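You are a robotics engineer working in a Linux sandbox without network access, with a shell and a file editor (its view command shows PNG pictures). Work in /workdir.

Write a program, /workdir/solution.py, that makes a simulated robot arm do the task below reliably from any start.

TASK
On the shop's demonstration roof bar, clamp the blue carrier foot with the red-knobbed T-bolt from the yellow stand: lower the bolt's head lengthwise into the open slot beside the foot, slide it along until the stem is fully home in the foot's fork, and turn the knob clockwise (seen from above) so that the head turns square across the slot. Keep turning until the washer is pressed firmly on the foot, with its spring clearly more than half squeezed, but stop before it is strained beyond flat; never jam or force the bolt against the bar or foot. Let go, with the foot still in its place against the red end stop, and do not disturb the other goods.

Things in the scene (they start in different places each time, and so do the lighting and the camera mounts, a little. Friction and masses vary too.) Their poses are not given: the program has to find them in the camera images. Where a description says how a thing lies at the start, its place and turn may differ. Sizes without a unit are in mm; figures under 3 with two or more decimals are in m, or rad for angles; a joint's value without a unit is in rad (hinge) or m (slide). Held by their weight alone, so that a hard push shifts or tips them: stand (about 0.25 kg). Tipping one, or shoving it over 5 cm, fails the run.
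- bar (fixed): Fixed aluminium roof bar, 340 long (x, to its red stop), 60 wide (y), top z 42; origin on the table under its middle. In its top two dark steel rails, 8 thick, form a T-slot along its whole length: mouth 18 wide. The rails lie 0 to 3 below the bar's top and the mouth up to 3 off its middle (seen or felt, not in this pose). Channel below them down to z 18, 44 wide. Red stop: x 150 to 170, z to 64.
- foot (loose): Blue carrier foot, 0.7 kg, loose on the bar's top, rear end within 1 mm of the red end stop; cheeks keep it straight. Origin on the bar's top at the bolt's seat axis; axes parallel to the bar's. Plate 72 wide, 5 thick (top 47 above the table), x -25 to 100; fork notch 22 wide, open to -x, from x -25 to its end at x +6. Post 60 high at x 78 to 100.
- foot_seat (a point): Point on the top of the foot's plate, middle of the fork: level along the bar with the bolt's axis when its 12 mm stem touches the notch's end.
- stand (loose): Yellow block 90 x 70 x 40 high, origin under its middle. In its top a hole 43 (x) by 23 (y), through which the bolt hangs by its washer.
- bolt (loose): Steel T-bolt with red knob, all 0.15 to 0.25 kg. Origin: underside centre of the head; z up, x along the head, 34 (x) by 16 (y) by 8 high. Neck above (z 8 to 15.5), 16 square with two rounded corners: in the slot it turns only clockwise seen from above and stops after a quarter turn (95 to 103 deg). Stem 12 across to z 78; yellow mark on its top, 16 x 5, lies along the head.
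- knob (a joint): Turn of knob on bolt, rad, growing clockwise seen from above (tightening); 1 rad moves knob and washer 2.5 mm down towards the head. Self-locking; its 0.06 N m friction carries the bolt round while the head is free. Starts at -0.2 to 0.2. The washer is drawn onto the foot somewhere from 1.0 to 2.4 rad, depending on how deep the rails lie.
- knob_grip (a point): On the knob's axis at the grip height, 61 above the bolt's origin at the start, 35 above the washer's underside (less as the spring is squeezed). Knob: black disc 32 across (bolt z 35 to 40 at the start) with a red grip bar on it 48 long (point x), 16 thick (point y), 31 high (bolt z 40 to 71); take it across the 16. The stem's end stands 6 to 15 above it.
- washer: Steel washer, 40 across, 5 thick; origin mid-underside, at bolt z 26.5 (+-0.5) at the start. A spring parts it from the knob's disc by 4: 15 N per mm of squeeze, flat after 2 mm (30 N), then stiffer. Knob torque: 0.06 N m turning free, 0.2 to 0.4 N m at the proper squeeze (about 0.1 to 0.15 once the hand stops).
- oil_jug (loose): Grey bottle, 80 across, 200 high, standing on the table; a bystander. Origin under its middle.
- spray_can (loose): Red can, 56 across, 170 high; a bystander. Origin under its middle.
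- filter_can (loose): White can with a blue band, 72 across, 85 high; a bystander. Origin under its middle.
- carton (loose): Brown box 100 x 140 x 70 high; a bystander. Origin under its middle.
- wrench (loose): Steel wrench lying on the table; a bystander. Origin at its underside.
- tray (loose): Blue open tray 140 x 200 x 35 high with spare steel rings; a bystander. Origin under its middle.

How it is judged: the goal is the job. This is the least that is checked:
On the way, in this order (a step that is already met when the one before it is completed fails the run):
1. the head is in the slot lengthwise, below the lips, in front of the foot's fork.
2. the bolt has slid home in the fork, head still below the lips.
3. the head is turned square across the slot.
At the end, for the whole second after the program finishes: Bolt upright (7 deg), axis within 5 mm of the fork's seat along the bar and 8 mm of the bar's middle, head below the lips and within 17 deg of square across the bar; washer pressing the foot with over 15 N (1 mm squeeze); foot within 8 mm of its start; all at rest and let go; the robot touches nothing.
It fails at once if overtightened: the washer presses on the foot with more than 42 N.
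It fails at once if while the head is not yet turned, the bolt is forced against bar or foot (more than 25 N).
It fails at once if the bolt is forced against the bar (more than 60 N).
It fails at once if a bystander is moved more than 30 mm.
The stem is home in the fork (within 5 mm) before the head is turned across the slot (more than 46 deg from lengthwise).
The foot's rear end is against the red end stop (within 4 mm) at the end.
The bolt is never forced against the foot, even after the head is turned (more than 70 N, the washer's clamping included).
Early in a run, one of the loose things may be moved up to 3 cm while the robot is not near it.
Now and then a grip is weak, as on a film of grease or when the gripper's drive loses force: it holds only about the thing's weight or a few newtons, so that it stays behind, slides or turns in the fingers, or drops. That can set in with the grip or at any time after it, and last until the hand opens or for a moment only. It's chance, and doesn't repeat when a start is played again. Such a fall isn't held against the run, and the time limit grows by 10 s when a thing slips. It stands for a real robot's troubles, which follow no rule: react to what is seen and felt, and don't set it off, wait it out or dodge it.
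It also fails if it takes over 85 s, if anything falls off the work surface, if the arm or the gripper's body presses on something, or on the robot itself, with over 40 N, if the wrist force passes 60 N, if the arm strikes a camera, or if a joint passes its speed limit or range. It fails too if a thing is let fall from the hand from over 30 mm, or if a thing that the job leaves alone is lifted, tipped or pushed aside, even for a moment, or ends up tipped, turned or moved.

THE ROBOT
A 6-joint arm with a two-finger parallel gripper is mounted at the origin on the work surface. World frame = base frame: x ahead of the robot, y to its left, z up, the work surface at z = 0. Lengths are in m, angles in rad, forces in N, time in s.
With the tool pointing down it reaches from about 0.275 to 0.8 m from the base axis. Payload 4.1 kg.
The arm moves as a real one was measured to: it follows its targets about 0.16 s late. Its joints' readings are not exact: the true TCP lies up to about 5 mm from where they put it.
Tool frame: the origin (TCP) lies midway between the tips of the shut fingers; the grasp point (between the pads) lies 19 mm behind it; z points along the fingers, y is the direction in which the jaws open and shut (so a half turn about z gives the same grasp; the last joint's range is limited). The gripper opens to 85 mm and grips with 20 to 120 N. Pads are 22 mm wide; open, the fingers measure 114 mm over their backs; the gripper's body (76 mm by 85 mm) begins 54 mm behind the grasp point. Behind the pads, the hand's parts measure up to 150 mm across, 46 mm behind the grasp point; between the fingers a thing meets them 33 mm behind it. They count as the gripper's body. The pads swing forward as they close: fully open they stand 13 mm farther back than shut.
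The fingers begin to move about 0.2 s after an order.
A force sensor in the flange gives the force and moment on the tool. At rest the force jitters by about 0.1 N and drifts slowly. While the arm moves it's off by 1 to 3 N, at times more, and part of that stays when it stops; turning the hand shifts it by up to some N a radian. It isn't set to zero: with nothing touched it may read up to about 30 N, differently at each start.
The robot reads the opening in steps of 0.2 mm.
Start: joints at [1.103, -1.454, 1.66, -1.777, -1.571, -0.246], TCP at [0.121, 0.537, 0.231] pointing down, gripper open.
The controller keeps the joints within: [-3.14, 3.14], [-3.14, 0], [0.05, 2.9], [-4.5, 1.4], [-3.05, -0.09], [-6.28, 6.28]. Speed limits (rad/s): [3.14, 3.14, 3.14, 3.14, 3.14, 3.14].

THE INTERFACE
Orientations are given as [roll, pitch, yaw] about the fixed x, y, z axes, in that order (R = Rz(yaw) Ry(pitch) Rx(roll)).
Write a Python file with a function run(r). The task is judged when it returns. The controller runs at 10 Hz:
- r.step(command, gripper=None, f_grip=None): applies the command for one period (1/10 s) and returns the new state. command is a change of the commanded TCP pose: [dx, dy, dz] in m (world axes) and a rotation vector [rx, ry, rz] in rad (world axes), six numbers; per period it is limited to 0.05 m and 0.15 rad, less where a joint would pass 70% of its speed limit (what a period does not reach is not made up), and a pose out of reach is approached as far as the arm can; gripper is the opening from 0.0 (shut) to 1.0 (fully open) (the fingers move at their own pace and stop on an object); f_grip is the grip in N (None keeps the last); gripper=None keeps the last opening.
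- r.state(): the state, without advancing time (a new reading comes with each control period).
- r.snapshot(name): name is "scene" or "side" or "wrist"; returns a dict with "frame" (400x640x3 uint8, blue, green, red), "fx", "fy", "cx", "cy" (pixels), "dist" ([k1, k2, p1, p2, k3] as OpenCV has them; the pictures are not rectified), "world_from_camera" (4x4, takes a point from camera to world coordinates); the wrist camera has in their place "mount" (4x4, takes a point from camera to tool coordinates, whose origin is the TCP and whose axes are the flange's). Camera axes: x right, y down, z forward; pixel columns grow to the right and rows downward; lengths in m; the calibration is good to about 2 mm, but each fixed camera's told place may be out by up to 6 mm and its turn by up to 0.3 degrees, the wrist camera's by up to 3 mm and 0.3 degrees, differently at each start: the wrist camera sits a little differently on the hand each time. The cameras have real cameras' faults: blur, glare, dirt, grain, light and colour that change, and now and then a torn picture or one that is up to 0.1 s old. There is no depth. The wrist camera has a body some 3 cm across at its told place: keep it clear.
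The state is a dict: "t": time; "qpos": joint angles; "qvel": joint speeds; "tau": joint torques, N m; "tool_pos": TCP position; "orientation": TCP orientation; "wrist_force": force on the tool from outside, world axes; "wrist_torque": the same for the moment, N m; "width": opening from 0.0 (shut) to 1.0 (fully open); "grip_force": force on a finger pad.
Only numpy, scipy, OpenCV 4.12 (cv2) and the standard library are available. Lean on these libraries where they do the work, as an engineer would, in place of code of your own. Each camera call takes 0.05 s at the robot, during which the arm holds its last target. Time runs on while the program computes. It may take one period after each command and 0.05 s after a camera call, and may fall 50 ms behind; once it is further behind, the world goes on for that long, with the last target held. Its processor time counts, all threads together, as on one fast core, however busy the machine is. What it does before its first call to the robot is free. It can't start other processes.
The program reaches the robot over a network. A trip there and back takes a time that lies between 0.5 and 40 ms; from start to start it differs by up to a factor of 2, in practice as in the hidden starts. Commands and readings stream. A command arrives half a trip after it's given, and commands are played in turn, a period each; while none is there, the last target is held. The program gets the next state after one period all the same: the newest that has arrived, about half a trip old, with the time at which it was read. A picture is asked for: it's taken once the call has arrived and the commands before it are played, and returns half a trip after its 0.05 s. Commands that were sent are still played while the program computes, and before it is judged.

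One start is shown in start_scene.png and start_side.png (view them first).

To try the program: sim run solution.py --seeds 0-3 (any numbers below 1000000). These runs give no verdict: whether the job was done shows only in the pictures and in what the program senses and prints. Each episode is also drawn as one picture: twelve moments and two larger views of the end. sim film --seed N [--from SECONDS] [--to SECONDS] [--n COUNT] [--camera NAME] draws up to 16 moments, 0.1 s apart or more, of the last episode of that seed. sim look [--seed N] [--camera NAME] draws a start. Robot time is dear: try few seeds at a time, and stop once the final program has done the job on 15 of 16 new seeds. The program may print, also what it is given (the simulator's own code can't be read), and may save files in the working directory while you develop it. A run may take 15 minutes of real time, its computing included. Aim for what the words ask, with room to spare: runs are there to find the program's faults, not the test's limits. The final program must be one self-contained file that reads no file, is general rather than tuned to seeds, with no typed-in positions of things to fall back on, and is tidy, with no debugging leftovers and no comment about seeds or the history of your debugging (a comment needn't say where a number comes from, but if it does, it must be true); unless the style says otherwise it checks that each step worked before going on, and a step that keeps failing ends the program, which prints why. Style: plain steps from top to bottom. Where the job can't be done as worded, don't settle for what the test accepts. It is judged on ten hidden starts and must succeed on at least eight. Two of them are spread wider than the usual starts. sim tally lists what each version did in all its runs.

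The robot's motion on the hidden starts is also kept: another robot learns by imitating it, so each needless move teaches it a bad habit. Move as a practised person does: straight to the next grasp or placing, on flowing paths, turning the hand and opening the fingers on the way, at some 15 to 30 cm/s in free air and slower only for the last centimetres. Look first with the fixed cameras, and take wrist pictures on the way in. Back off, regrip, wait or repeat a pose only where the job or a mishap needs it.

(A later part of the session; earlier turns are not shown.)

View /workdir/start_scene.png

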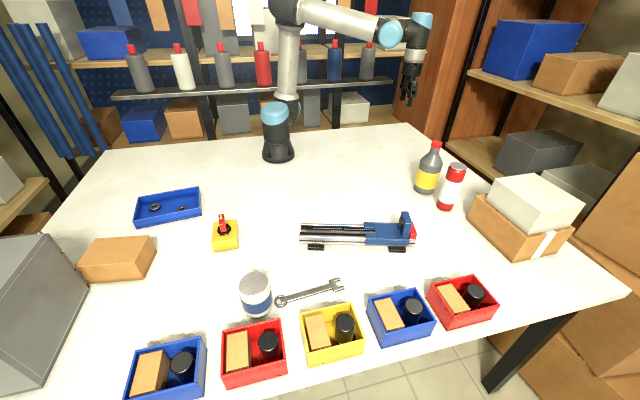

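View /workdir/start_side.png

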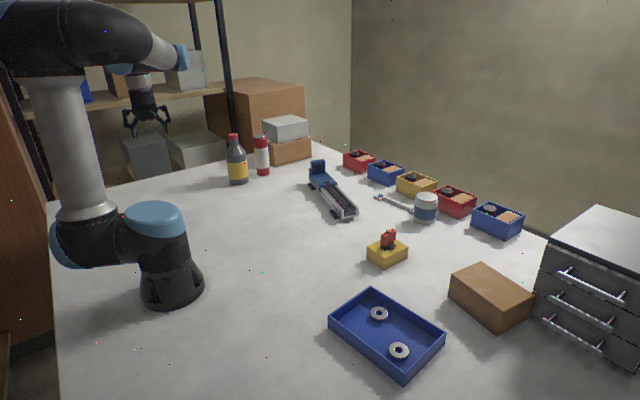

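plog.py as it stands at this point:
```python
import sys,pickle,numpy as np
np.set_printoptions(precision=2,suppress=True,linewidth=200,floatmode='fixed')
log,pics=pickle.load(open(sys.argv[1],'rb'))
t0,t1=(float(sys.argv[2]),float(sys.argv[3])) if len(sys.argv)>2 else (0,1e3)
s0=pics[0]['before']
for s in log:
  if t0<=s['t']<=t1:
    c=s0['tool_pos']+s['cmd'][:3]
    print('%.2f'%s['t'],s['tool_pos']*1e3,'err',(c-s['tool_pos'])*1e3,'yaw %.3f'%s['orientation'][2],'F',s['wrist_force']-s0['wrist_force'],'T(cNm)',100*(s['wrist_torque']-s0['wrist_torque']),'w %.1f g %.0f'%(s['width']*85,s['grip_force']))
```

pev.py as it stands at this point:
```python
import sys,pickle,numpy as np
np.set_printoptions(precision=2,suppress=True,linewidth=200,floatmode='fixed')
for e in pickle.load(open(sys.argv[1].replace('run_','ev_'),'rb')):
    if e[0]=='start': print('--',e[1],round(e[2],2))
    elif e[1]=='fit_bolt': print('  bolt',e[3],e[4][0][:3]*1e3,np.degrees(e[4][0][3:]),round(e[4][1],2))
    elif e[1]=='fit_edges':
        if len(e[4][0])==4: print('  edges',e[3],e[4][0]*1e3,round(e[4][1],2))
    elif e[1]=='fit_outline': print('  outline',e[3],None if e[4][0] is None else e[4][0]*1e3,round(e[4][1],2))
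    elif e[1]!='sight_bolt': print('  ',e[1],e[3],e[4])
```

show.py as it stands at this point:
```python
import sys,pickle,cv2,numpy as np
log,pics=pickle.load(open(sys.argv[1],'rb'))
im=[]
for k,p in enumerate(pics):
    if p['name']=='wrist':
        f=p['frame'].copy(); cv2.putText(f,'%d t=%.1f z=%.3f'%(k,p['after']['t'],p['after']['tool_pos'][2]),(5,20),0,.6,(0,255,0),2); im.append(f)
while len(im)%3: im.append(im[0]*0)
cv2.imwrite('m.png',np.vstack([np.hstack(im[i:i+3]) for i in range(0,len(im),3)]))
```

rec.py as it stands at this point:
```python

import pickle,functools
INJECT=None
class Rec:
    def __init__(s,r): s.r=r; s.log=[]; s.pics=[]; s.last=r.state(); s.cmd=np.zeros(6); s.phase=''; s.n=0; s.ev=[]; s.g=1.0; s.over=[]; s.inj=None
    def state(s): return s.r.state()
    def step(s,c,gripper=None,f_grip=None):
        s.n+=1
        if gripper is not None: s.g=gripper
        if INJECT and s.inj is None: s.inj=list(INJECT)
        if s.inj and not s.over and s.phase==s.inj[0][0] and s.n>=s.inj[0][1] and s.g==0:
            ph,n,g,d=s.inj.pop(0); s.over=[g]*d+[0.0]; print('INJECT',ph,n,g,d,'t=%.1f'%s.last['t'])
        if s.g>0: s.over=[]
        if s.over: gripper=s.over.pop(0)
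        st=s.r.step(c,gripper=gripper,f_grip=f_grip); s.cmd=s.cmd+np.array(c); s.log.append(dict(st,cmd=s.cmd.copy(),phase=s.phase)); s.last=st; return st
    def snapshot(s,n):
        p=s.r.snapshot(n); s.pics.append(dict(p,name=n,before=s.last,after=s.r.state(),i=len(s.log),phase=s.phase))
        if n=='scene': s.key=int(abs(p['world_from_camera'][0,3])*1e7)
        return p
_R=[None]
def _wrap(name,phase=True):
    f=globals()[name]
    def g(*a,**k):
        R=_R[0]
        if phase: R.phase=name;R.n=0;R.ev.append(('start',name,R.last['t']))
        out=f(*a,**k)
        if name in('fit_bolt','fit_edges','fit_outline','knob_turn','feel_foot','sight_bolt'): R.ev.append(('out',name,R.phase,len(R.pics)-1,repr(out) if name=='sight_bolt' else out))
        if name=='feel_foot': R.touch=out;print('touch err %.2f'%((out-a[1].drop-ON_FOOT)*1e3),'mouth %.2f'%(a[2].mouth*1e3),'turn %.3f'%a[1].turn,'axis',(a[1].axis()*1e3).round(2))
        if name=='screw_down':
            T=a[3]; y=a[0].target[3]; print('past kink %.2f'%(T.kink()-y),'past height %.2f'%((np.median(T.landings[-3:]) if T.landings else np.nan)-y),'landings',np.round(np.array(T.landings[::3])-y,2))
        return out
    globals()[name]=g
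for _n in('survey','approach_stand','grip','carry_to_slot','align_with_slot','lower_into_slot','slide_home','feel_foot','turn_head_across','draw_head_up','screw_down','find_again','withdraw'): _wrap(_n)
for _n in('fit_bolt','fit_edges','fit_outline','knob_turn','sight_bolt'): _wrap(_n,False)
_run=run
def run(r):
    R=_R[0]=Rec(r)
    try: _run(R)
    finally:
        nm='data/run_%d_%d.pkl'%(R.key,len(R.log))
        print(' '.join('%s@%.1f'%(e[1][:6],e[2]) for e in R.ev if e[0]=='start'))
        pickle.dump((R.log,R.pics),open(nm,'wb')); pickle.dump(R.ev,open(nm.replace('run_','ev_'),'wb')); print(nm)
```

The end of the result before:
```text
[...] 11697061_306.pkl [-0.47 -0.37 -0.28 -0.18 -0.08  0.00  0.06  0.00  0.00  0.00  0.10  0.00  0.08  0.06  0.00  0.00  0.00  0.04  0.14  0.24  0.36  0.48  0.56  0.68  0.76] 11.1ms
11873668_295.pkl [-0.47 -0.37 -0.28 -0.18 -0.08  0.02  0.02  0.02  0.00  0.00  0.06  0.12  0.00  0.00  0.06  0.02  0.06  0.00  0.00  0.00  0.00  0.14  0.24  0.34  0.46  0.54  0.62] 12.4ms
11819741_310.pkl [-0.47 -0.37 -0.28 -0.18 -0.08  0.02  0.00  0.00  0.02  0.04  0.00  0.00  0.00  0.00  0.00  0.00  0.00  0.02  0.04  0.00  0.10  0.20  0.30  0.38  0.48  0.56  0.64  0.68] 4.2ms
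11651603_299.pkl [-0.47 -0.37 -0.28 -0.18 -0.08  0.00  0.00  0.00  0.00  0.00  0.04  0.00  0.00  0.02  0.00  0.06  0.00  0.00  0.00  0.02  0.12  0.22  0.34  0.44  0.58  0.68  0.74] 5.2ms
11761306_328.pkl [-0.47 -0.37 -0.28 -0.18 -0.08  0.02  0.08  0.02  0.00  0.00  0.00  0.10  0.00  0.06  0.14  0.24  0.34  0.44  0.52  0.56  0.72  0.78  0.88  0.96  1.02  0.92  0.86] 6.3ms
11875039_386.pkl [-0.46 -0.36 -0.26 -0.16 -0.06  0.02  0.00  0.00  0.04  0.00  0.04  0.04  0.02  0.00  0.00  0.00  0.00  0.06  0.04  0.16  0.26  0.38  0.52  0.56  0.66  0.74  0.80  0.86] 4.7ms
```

```bash
cd /workdir && python3 - <<'E'
r=open('rec.py').read()
r=r.replace("st=s.r.step(c,gripper=gripper,f_grip=f_grip); ","st=s.r.step(c,gripper=gripper,f_grip=f_grip)\n        s.mask=4 if s.over else getattr(s,'mask',0)-1\n        if MASK and s.mask>0 and s.g==0: st=dict(st,grip_force=60.)\n        ").replace("INJECT=None","INJECT=None;MASK=True")
open('rec.py','w').write(r)
E
cat > t.sh <<'E'
(cat solution.py rec.py $3; echo "INJECT=$2"; echo "$4") > dev.py; sim run dev.py --seeds $1 | grep -v 'drawn\|^1 run'
E
mv data/run_* data/ev_* old/
bash t.sh 18 "[('draw_head_up',2,0.2,3)]" probe.py; bash t.sh 19 "[('screw_down',9,0.2,999)]" probe.py
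```

```text
seed 18: ran (41.43 s, 0.28 s of it while the program computed)
  peaks (forces smoothed over 0.04 s; joint_speed as a share of its limit): {'wrist_N': 20.81, 'joint_speed': 0.44}
  printed:
    touch err -0.06 mouth 0.80 turn -0.140 axis [-0.89 -0.17  0.  ]
    INJECT draw_head_up 2 0.2 3 t=15.9
    Gripping afresh: the lips are not felt above the head.
    Gripping afresh: the pull on the knob is lost.
    Gripping afresh: the pull on the knob is lost.
    Gripping afresh: the pull on the knob is lost.
    past kink 0.69 past height nan landings []
    Clamped: -0.4 mm from the seat, head at 99 deg to the slot.
    PROBE knob 92.78 92.72 foot 49.82 49.47  squeeze 1.89
    survey@0.0 approa@0.0 grip@4.8 carry_@5.8 align_@7.9 lower_@9.1 slide_@11.1 feel_f@13.5 turn_h@14.5 draw_h@15.7 find_a@17.0 grip@17.5 draw_h@18.4 screw_@18.8 find_a@19.0 grip@19.5 draw_h@20.3 screw_@20.8 find_a@21.5 grip@22.0 draw_h@23.0 screw_@23.4 find_a@24.5 grip@25.0 draw_h@26.1 screw_@26.6 withdr@28.0
    data/run_11756072_385.pkl
seed 19: ran (38.83 s, 0.33 s of it while the program computed)
  peaks (forces smoothed over 0.04 s; joint_speed as a share of its limit): {'wrist_N': 16.52, 'joint_speed': 0.46}
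  printed:
    The head has met the rails: trying again beside.
    The head has met the rails: trying again beside.
    touch err 0.05 mouth 1.75 turn -0.167 axis [-0.51 -0.14  0.  ]
    INJECT screw_down 9 0.2 999 t=18.2
    Gripping afresh: the pull on the knob is lost.
    Gripping afresh: the pull on the knob is lost.
    past kink 0.76 past height 0.24 landings [0.47 0.31 0.24 0.24]
    Clamped: -0.2 mm from the seat, head at 106 deg to the slot.
    PROBE knob 94.05 93.98 foot 49.88 49.57  squeeze 0.71
    survey@0.0 approa@0.0 grip@3.9 carry_@4.8 align_@6.4 lower_@7.6 slide_@11.9 feel_f@14.2 turn_h@15.3 draw_h@16.5 screw_@17.4 find_a@18.5 grip@19.0 draw_h@20.1 screw_@20.5 find_a@21.8 grip@22.3 draw_h@23.2 screw_@23.5 withdr@23.5
    data/run_11919520_361.pkl
```

```bash
cd /workdir && python3 plog.py data/run_11756072_385.pkl 15.6 28.2 | cut -c1-150
```

```bash
cd /workdir && python3 plog.py data/run_11919520_361.pkl 7.3 24 | cut -c1-150; python3 pev.py data/run_11919520_361.pkl; python3 show.py data/run_11919520_361.pkl
```

```text
15.62 [601.93 204.10  67.37] err [ 0.26 -0.09  0.24] yaw 0.266 F [ 3.16  0.91 -3.38] T(cNm) [-16.07  16.76   4.29] w 15.0 g 60
15.72 [601.98 203.99  67.38] err [ 0.23 -0.09  0.23] yaw 0.128 F [ 4.45  1.07 -2.47] T(cNm) [-13.00  16.06   1.33] w 15.0 g 60
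15.88 [602.02 203.87  67.44] err [0.19 0.03 0.87] yaw -0.027 F [ 3.13  1.06 -1.17] T(cNm) [-10.32   9.51  -1.52] w 15.0 g 60
15.97 [602.01 203.83  67.81] err [0.20 0.07 1.20] yaw -0.056 F [ 4.40  1.22 -2.17] T(cNm) [-12.80   1.91  -2.58] w 15.0 g 60
16.07 [602.05 203.83  68.42] err [0.16 0.08 1.29] yaw -0.066 F [ 5.11  1.61 -1.64] T(cNm) [-10.22   1.03  -4.93] w 15.0 g 60
16.18 [602.20 203.89  69.30] err [0.01 0.01 1.11] yaw -0.069 F [5.75 2.41 0.05] T(cNm) [ 2.67 -2.18 -7.07] w 17.0 g 60
16.27 [602.21 203.90  70.02] err [0.00 0.00 1.09] yaw -0.070 F [5.59 2.03 0.67] T(cNm) [ 3.22 -1.67 -7.69] w 17.0 g 60
16.38 [602.21 203.90  70.73] err [0.00 0.00 1.08] yaw -0.070 F [ 5.00  1.26 -0.07] T(cNm) [ 1.47 -3.28 -3.04] w 17.0 g 60
16.48 [602.14 203.86  71.34] err [0.07 0.05 1.17] yaw -0.070 F [ 4.95  1.60 -2.47] T(cNm) [-5.31 -5.46 -2.56] w 14.8 g 60
16.57 [602.08 203.86  71.94] err [0.13 0.04 1.27] yaw -0.070 F [ 5.01  1.33 -2.21] T(cNm) [-3.31 -3.60 -2.28] w 14.8 g 61
16.68 [602.08 203.87  72.63] err [0.13 0.03 1.28] yaw -0.070 F [ 4.73  1.04 -1.98] T(cNm) [-3.68 -3.59 -4.04] w 14.8 g 61
16.77 [602.08 203.87  73.33] err [0.13 0.03 1.28] yaw -0.070 F [ 5.14  0.92 -2.88] T(cNm) [-2.52 -2.08 -2.98] w 14.8 g 61
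16.88 [602.08 203.87  74.03] err [0.13 0.03 1.28] yaw -0.070 F [ 5.40  0.77 -2.25] T(cNm) [-2.77 -3.12 -2.51] w 14.8 g 61
16.98 [602.08 203.87  74.72] err [0.13 0.03 1.29] yaw -0.070 F [ 4.56  1.78 -2.21] T(cNm) [-1.65 -3.83 -3.96] w 14.8 g 61
17.07 [602.10 203.87  75.33] err [0.11 0.03 0.04] yaw -0.070 F [ 5.09  1.52 -1.85] T(cNm) [-2.26 -2.81 -3.75] w 14.8 g 61
17.18 [602.11 203.87  75.33] err [0.10 0.03 0.03] yaw -0.070 F [ 5.34  1.34 -1.54] T(cNm) [ 1.21 -2.41 -4.50] w 14.8 g 61
17.27 [602.20 203.90  75.38] err [ 0.01  0.00 -0.01] yaw -0.070 F [5.25 1.73 0.28] T(cNm) [ 2.19 -3.89 -5.62] w 28.0 g 0
17.38 [602.21 203.90  75.37] err [ 0.00  0.00 -0.01] yaw -0.070 F [5.31 1.87 0.09] T(cNm) [ 3.49 -2.11 -7.15] w 41.9 g 0
17.48 [602.21 203.90  75.37] err [ 0.00  0.00 -0.00] yaw -0.070 F [5.41 2.04 0.15] T(cNm) [ 2.67 -2.93 -5.21] w 42.5 g 0
17.62 [602.21 203.96  74.73] err [-1.19  0.11 -7.80] yaw -0.070 F [5.39 2.24 0.56] T(cNm) [ 3.75 -4.03 -6.51] w 42.5 g 0
17.73 [601.54 204.03  70.51] err [-0.65  0.07 -4.51] yaw -0.072 F [ 4.97  1.71 -0.27] T(cNm) [ 2.94 -2.17 -4.71] w 42.5 g 0
17.82 [601.05 204.05  67.50] err [-0.16  0.04 -1.50] yaw -0.073 F [5.04 1.92 0.20] T(cNm) [ 4.10 -0.92 -5.83] w 42.5 g 0
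17.93 [600.92 204.07  66.43] err [-0.03  0.02 -0.43] yaw -0.073 F [5.45 1.84 0.48] T(cNm) [ 3.95 -3.27 -4.73] w 42.5 g 0
18.02 [600.89 204.09  66.12] err [-0.00  0.01 -0.12] yaw -0.073 F [5.79 1.43 0.19] T(cNm) [ 5.12 -2.68 -5.96] w 29.3 g 0
18.12 [600.90 204.04  66.04] err [-0.01  0.05 -0.04] yaw -0.073 F [5.26 0.13 3.96] T(cNm) [-18.71  18.33  -3.96] w 15.0 g 61
18.23 [600.93 204.03  66.14] err [-0.04  0.06 -0.14] yaw -0.073 F [4.36 0.70 2.77] T(cNm) [-13.81  27.11  -2.48] w 15.0 g 60
18.38 [600.93 204.03  66.14] err [-0.04  0.06 -0.14] yaw -0.073 F [4.32 0.65 2.61] T(cNm) [-13.82  27.25  -4.56] w 15.0 g 60
18.48 [600.92 204.04  66.19] err [-0.03  0.06  0.51] yaw -0.073 F [4.74 0.82 2.27] T(cNm) [-11.60  21.11  -4.17] w 15.0 g 60
18.57 [600.86 204.04  66.46] err [0.03 0.06 0.94] yaw -0.073 F [ 5.33  0.65 -0.62] T(cNm) [-3.69 -8.34 -3.92] w 15.0 g 60
18.68 [600.76 204.05  66.88] err [0.13 0.04 1.22] yaw -0.073 F [ 5.27  1.13 -1.56] T(cNm) [ 0.14 -1.20 -4.09] w 15.0 g 60
18.77 [600.77 204.06  67.45] err [0.12 0.02 0.25] yaw -0.076 F [ 4.38  0.98 -1.68] T(cNm) [-4.41 -1.02 -1.97] w 15.0 g 60
18.88 [600.76 204.06  67.55] err [0.12 0.01 0.27] yaw -0.096 F [ 5.02  1.43 -2.52] T(cNm) [ 0.30 -0.70 -4.85] w 15.0 g 60
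18.98 [600.76 204.04  67.60] err [ 0.11 -0.00  0.33] yaw -0.142 F [ 6.21  2.41 -1.56] T(cNm) [ -4.52 -11.08  -8.70] w 15.0 g 60
19.07 [600.89 203.88  67.71] err [-0.02  0.16  0.05] yaw -0.205 F [ 7.61  0.35 -1.84] T(cNm) [-40.65 -48.22  -5.34] w 15.0 g 60
19.18 [600.97 203.77  67.72] err [-0.10  0.27  0.04] yaw -0.237 F [ 7.99 -0.41 -1.36] T(cNm) [-53.50 -59.78  -6.40] w 15.0 g 60
19.27 [600.88 204.00  67.75] err [-0.01  0.04  0.01] yaw -0.248 F [6.00 1.56 0.34] T(cNm) [ 4.50 -2.82 -8.78] w 28.2 g 0
19.38 [600.86 204.03  67.76] err [0.00 0.01 0.00] yaw -0.252 F [5.42 0.96 0.61] T(cNm) [ 3.99 -2.23 -8.50] w 41.9 g 0
19.48 [600.87 204.04  67.76] err [ 0.00  0.00 -0.00] yaw -0.253 F [5.96 0.98 0.44] T(cNm) [ 3.15 -3.32 -9.36] w 42.5 g 0
19.68 [600.94 203.98  67.63] err [ 0.41 -0.31 -1.63] yaw -0.252 F [5.45 0.83 0.57] T(cNm) [ 2.34 -2.71 -8.58] w 42.5 g 0
19.78 [601.14 203.82  66.77] err [ 0.20 -0.15 -0.77] yaw -0.246 F [ 5.32  1.92 -0.27] T(cNm) [ 1.64 -4.42 -7.97] w 42.5 g 0
19.88 [601.26 203.72  66.22] err [ 0.09 -0.05 -0.22] yaw -0.242 F [5.25 1.59 0.60] T(cNm) [ 4.11 -3.81 -9.35] w 42.5 g 0
19.98 [601.31 203.68  66.06] err [ 0.03 -0.01 -0.06] yaw -0.241 F [5.61 1.68 0.37] T(cNm) [ 3.05 -4.59 -8.92] w 29.3 g 0
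20.08 [601.34 203.65  66.02] err [ 0.01  0.02 -0.02] yaw -0.240 F [5.60 0.39 2.35] T(cNm) [-22.14  13.44 -11.14] w 15.0 g 61
20.18 [601.36 203.65  66.10] err [-0.01  0.02 -0.10] yaw -0.240 F [5.02 1.29 2.22] T(cNm) [ -7.12  23.99 -10.15] w 15.0 g 60
20.33 [601.35 203.65  66.10] err [-0.01  0.02 -0.10] yaw -0.240 F [4.91 1.29 2.03] T(cNm) [ -7.29  24.99 -10.05] w 15.0 g 60
20.43 [601.35 203.65  66.15] err [-0.00  0.02  0.55] yaw -0.240 F [5.43 1.57 1.65] T(cNm) [ -3.15  17.86 -11.33] w 15.0 g 60
20.53 [601.29 203.65  66.41] err [0.06 0.02 0.99] yaw -0.240 F [ 6.20  1.79 -1.55] T(cNm) [  4.24 -15.28 -11.71] w 15.0 g 60
20.63 [601.26 203.63  66.89] err [0.09 0.04 1.21] yaw -0.240 F [ 6.24  1.85 -1.81] T(cNm) [  0.29 -18.85 -10.15] w 15.0 g 60
20.73 [601.26 203.63  67.55] err [0.08 0.04 1.25] yaw -0.240 F [ 6.44  1.88 -2.07] T(cNm) [ -1.09 -19.08  -9.82] w 15.0 g 60
20.83 [601.28 203.63  68.16] err [0.07 0.04 0.24] yaw -0.243 F [ 6.79  1.77 -2.58] T(cNm) [ -4.92 -20.53  -9.97] w 15.0 g 60
20.93 [601.31 203.58  68.28] err [0.04 0.08 0.23] yaw -0.263 F [ 6.55  1.33 -2.72] T(cNm) [-20.91 -33.17  -9.36] w 15.0 g 60
21.03 [601.31 203.51  68.30] err [0.06 0.13 0.33] yaw -0.309 F [ 6.57  0.78 -4.55] T(cNm) [-30.12 -36.22  -7.30] w 15.0 g 60
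21.13 [601.26 203.47  68.24] err [0.13 0.15 0.22] yaw -0.381 F [ 7.50 -0.97 -5.01] T(cNm) [-29.84 -49.53  -4.67] w 15.0 g 59
21.23 [601.26 203.45  68.10] err [0.17 0.15 0.18] yaw -0.471 F [ 7.93  0.69 -4.78] T(cNm) [-19.11 -58.42  -9.90] w 15.0 g 59
21.33 [601.26 203.45  67.90] err [0.21 0.12 0.20] yaw -0.567 F [ 8.17  0.24 -4.11] T(cNm) [-14.36 -62.60 -12.87] w 15.0 g 59
21.43 [601.27 203.45  67.70] err [0.24 0.10 0.24] yaw -0.666 F [ 8.85 -2.41 -5.84] T(cNm) [-11.06 -64.24 -14.29] w 15.0 g 59
21.53 [601.29 203.44  67.50] err [0.26 0.08 0.25] yaw -0.766 F [ 8.97 -0.22 -5.40] T(cNm) [ -2.15 -67.71 -16.72] w 15.0 g 59
21.63 [601.31 203.44  67.29] err [0.24 0.08 0.33] yaw -0.856 F [ 9.70 -1.15 -6.40] T(cNm) [ -1.04 -69.63 -22.34] w 15.0 g 59
21.73 [601.33 203.44  67.17] err [0.22 0.09 0.45] yaw -0.899 F [ 9.53 -0.88 -6.14] T(cNm) [  1.55 -62.53 -22.73] w 15.0 g 59
21.83 [601.53 203.51  67.54] err [0.03 0.01 0.08] yaw -0.913 F [ 8.38 -0.52  0.66] T(cNm) [  4.91  -5.84 -35.03] w 28.2 g 0
21.93 [601.55 203.52  67.62] err [0.00 0.01 0.01] yaw -0.918 F [ 7.85 -0.09  0.49] T(cNm) [  3.05  -5.39 -35.68] w 41.9 g 0
22.03 [601.55 203.52  67.62] err [0.01 0.00 0.00] yaw -0.920 F [ 7.63 -0.50  0.01] T(cNm) [  2.13  -4.71 -37.17] w 42.5 g 0
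22.25 [601.55 203.52  67.54] err [-0.17 -0.09 -1.10] yaw -0.915 F [ 8.17 -0.47 -0.04] T(cNm) [  2.33  -5.99 -36.49] w 42.5 g 0
22.35 [601.46 203.47  66.92] err [-0.13 -0.07 -0.92] yaw -0.888 F [ 7.12  0.03 -0.05] T(cNm) [  2.24  -5.16 -31.14] w 42.5 g 0
22.45 [601.36 203.42  66.34] err [-0.04 -0.03 -0.34] yaw -0.865 F [7.69 0.09 0.86] T(cNm) [  1.11  -6.00 -32.04] w 42.5 g 0
22.55 [601.33 203.40  66.09] err [-0.00 -0.01 -0.09] yaw -0.854 F [ 7.53  0.14 -0.29] T(cNm) [ -0.59  -4.27 -31.74] w 42.5 g 0
22.65 [601.32 203.39  66.03] err [ 0.00  0.00 -0.03] yaw -0.850 F [ 7.41 -0.22 -0.49] T(cNm) [ -0.84  -6.08 -30.45] w 29.3 g 0
22.75 [601.33 203.39  66.02] err [-0.00  0.01 -0.02] yaw -0.849 F [ 6.54 -1.49  1.67] T(cNm) [-20.00  24.72 -30.54] w 15.0 g 61
22.85 [601.34 203.38  66.10] err [-0.02  0.02 -0.10] yaw -0.849 F [ 6.30 -0.97  1.40] T(cNm) [ -5.89  17.60 -31.13] w 15.0 g 60
23.00 [601.34 203.38  66.10] err [-0.01  0.02 -0.10] yaw -0.849 F [ 6.55 -1.11  1.32] T(cNm) [ -6.65  18.11 -32.57] w 15.0 g 60
23.10 [601.33 203.38  66.15] err [-0.01  0.02  0.55] yaw -0.849 F [ 7.20 -0.81  0.47] T(cNm) [ -4.53   8.53 -31.24] w 15.0 g 60
23.20 [601.28 203.38  66.42] err [0.04 0.02 0.98] yaw -0.849 F [ 8.04 -0.50 -2.67] T(cNm) [  1.89 -25.71 -30.12] w 15.0 g 60
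23.30 [601.22 203.36  66.83] err [0.11 0.04 1.27] yaw -0.849 F [ 8.37 -0.87 -4.28] T(cNm) [ -3.41 -30.89 -29.39] w 15.0 g 60
23.40 [601.21 203.34  67.37] err [0.12 0.05 0.33] yaw -0.852 F [ 7.79 -0.52 -4.15] T(cNm) [ -9.30 -31.07 -28.97] w 15.0 g 60
23.50 [601.22 203.31  67.46] err [0.13 0.07 0.34] yaw -0.872 F [ 7.11 -0.29 -3.49] T(cNm) [-14.23 -35.49 -21.73] w 15.0 g 59
23.60 [601.22 203.29  67.45] err [0.16 0.08 0.46] yaw -0.918 F [ 8.63 -1.40 -3.83] T(cNm) [ -7.78 -51.82 -23.93] w 15.0 g 59
23.70 [601.19 203.27  67.40] err [0.23 0.07 0.40] yaw -0.990 F [ 9.26 -1.63 -5.93] T(cNm) [ -7.93 -62.21 -27.75] w 15.0 g 59
23.80 [601.20 203.26  67.28] err [0.27 0.05 0.36] yaw -1.079 F [10.02 -2.88 -7.11] T(cNm) [  0.50 -74.40 -33.21] w 15.0 g 59
23.90 [601.22 203.24  67.12] err [0.30 0.04 0.35] yaw -1.176 F [ 8.99 -1.88 -9.34] T(cNm) [  2.25 -78.81 -33.66] w 15.0 g 59
24.00 [601.25 203.24  66.92] err [0.34 0.01 0.34] yaw -1.275 F [10.90 -2.05 -8.41] T(cNm) [  9.28 -79.57 -39.43] w 15.0 g 59
24.10 [601.28 203.23  66.70] err [ 0.37 -0.01  0.36] yaw -1.374 F [ 9.47 -2.68 -7.22] T(cNm) [ 14.78 -79.42 -39.35] w 15.0 g 59
24.20 [601.32 203.22  66.50] err [ 0.38 -0.04  0.38] yaw -1.474 F [ 9.87 -2.08 -6.64] T(cNm) [ 22.22 -65.76 -40.18] w 15.0 g 59
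24.30 [601.37 203.22  66.37] err [ 0.37 -0.06  0.35] yaw -1.574 F [ 7.91 -2.31 -5.92] T(cNm) [ 26.74 -52.40 -43.67] w 15.0 g 59
24.40 [601.41 203.24  66.25] err [ 0.35 -0.09  0.32] yaw -1.674 F [ 8.70 -2.14 -6.37] T(cNm) [ 28.19 -40.90 -43.72] w 15.0 g 59
24.50 [601.45 203.23  66.13] err [ 0.32 -0.11  0.27] yaw -1.774 F [ 7.71 -4.82 -4.13] T(cNm) [ 28.97 -36.22 -48.53] w 15.0 g 59
24.60 [601.48 203.22  66.03] err [ 0.28 -0.10  0.24] yaw -1.864 F [ 6.67 -4.45 -5.24] T(cNm) [ 32.78 -27.53 -49.66] w 15.0 g 59
24.70 [601.50 203.23  65.94] err [ 0.26 -0.10  0.33] yaw -1.907 F [ 7.17 -4.43 -3.34] T(cNm) [ 29.58 -13.34 -49.69] w 15.0 g 60
24.80 [601.74 203.13  66.22] err [ 0.02 -0.01  0.05] yaw -1.922 F [ 7.38 -4.93  1.00] T(cNm) [ -1.59  -8.34 -68.44] w 28.2 g 0
24.90 [601.76 203.12  66.26] err [ 0.00 -0.00  0.01] yaw -1.927 F [ 8.02 -4.82  0.33] T(cNm) [ -1.65  -7.05 -65.47] w 41.9 g 0
25.00 [601.76 203.12  66.27] err [0.01 0.00 0.00] yaw -1.928 F [ 8.11 -5.15  0.59] T(cNm) [ -1.15  -9.13 -69.16] w 42.5 g 0
25.23 [601.73 203.28  66.25] err [-0.02  0.90 -0.11] yaw -1.924 F [ 8.09 -4.89  0.88] T(cNm) [ -0.81  -9.31 -64.74] w 42.5 g 0
25.32 [601.73 203.81  66.18] err [-0.05  1.32 -0.16] yaw -1.894 F [ 7.87 -3.72  0.13] T(cNm) [ -1.25  -8.32 -61.72] w 42.5 g 0
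25.43 [601.70 204.58  66.08] err [-0.03  0.71 -0.08] yaw -1.856 F [ 6.42 -4.10 -0.37] T(cNm) [  1.47  -5.25 -62.89] w 42.5 g 0
25.52 [601.68 205.04  66.03] err [-0.01  0.25 -0.03] yaw -1.834 F [ 7.00 -4.02  0.27] T(cNm) [ -0.10  -7.89 -63.28] w 42.5 g 0
25.62 [601.67 205.21  66.00] err [ 0.00  0.08 -0.00] yaw -1.825 F [ 7.29 -4.33  0.42] T(cNm) [  1.06  -8.05 -62.69] w 42.5 g 0
25.73 [601.66 205.26  66.00] err [0.01 0.03 0.00] yaw -1.822 F [ 7.61 -4.11  0.59] T(cNm) [ -0.14 -10.66 -60.96] w 29.3 g 0
25.82 [601.72 205.27  66.02] err [-0.05  0.02 -0.02] yaw -1.822 F [ 8.74 -5.51  3.06] T(cNm) [-33.00 -36.37 -60.75] w 15.0 g 61
25.93 [601.75 205.24  66.09] err [-0.08  0.05 -0.09] yaw -1.821 F [ 7.56 -4.68  1.60] T(cNm) [-11.45 -15.88 -62.45] w 15.0 g 60
26.07 [601.75 205.24  66.09] err [-0.08  0.05 -0.09] yaw -1.821 F [ 7.53 -4.86  1.66] T(cNm) [-13.50 -15.95 -61.23] w 15.0 g 60
26.18 [601.74 205.24  66.14] err [-0.07  0.05  0.56] yaw -1.821 F [ 7.81 -4.55  0.94] T(cNm) [-10.64 -29.50 -59.50] w 15.0 g 60
26.27 [601.69 205.22  66.40] err [-0.02  0.07  1.00] yaw -1.821 F [ 8.68 -4.28 -1.96] T(cNm) [ -9.77 -62.36 -60.01] w 15.0 g 60
26.38 [601.68 205.20  66.89] err [-0.01  0.09  1.21] yaw -1.821 F [ 9.47 -4.89 -2.15] T(cNm) [-11.40 -63.71 -61.79] w 15.0 g 60
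26.48 [601.60 205.17  67.37] err [0.07 0.12 1.43] yaw -1.821 F [12.13 -4.47 -9.42] T(cNm) [  -0.99 -135.27  -59.92] w 15.0 g 59
26.57 [601.51 205.13  67.47] err [0.23 0.12 0.93] yaw -1.824 F [ 13.97  -4.17 -15.07] T(cNm) [  14.26 -214.13  -52.60] w 15.0 g 59
26.68 [601.58 205.09  67.44] err [0.30 0.12 0.86] yaw -1.844 F [ 13.33  -4.81 -14.52] T(cNm) [  16.61 -224.73  -48.15] w 15.0 g 59
26.77 [601.68 205.04  67.33] err [0.33 0.12 0.87] yaw -1.890 F [ 14.96  -4.60 -15.14] T(cNm) [  14.72 -234.85  -47.71] w 15.0 g 59
26.88 [601.80 204.98  67.17] err [0.35 0.12 0.72] yaw -1.962 F [ 15.46  -3.55 -16.18] T(cNm) [  10.56 -252.41  -49.31] w 15.0 g 59
26.98 [601.96 204.92  66.95] err [0.35 0.14 0.68] yaw -2.046 F [ 15.24  -3.70 -16.77] T(cNm) [   8.58 -252.99  -51.62] w 15.0 g 59
27.07 [602.12 204.86  66.73] err [0.34 0.14 0.53] yaw -2.125 F [ 13.28  -5.17 -14.70] T(cNm) [   2.29 -235.04  -53.74] w 15.0 g 59
27.18 [602.29 204.80  66.49] err [0.29 0.15 0.46] yaw -2.214 F [ 13.57  -7.09 -14.16] T(cNm) [  -6.37 -225.00  -54.95] w 15.0 g 59
27.27 [602.46 204.70  66.25] err [0.23 0.19 0.39] yaw -2.310 F [ 12.68  -7.21 -13.53] T(cNm) [ -20.48 -217.48  -50.95] w 15.0 g 59
27.38 [602.62 204.59  66.01] err [0.16 0.23 0.34] yaw -2.409 F [ 13.83  -6.66 -12.12] T(cNm) [ -33.40 -211.68  -48.40] w 15.0 g 59
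27.48 [602.77 204.47  65.78] err [0.10 0.29 0.30] yaw -2.509 F [ 11.93  -7.88 -11.32] T(cNm) [ -47.47 -204.91  -45.46] w 15.0 g 59
27.57 [602.89 204.33  65.55] err [0.07 0.37 0.28] yaw -2.608 F [ 12.62  -9.67 -12.13] T(cNm) [ -65.95 -202.94  -40.11] w 15.0 g 59
27.68 [603.01 204.20  65.32] err [0.05 0.45 0.28] yaw -2.707 F [ 11.52  -8.92 -11.64] T(cNm) [ -85.11 -198.60  -37.12] w 15.0 g 59
27.77 [603.11 204.08  65.12] err [0.07 0.53 0.33] yaw -2.793 F [  9.60 -10.69  -8.19] T(cNm) [-104.19 -181.50  -31.26] w 15.0 g 60
27.88 [603.20 203.98  64.97] err [0.09 0.58 0.40] yaw -2.858 F [ 10.20 -10.21  -7.31] T(cNm) [-117.40 -160.71  -28.17] w 15.0 g 60
27.98 [603.27 203.91  64.85] err [0.14 0.60 0.51] yaw -2.907 F [  9.21 -10.23  -8.53] T(cNm) [-122.87 -135.86  -21.19] w 15.0 g 60
28.07 [603.32 203.86  64.78] err [0.08 0.65 0.33] yaw -2.938 F [  6.39 -11.96  -7.86] T(cNm) [-127.25 -111.82  -25.55] w 15.0 g 60
28.18 [603.35 203.84  64.71] err [0.05 0.67 0.40] yaw -2.952 F [  5.90 -11.36  -5.58] T(cNm) [-133.77  -82.54  -23.79] w 15.0 g 60
```

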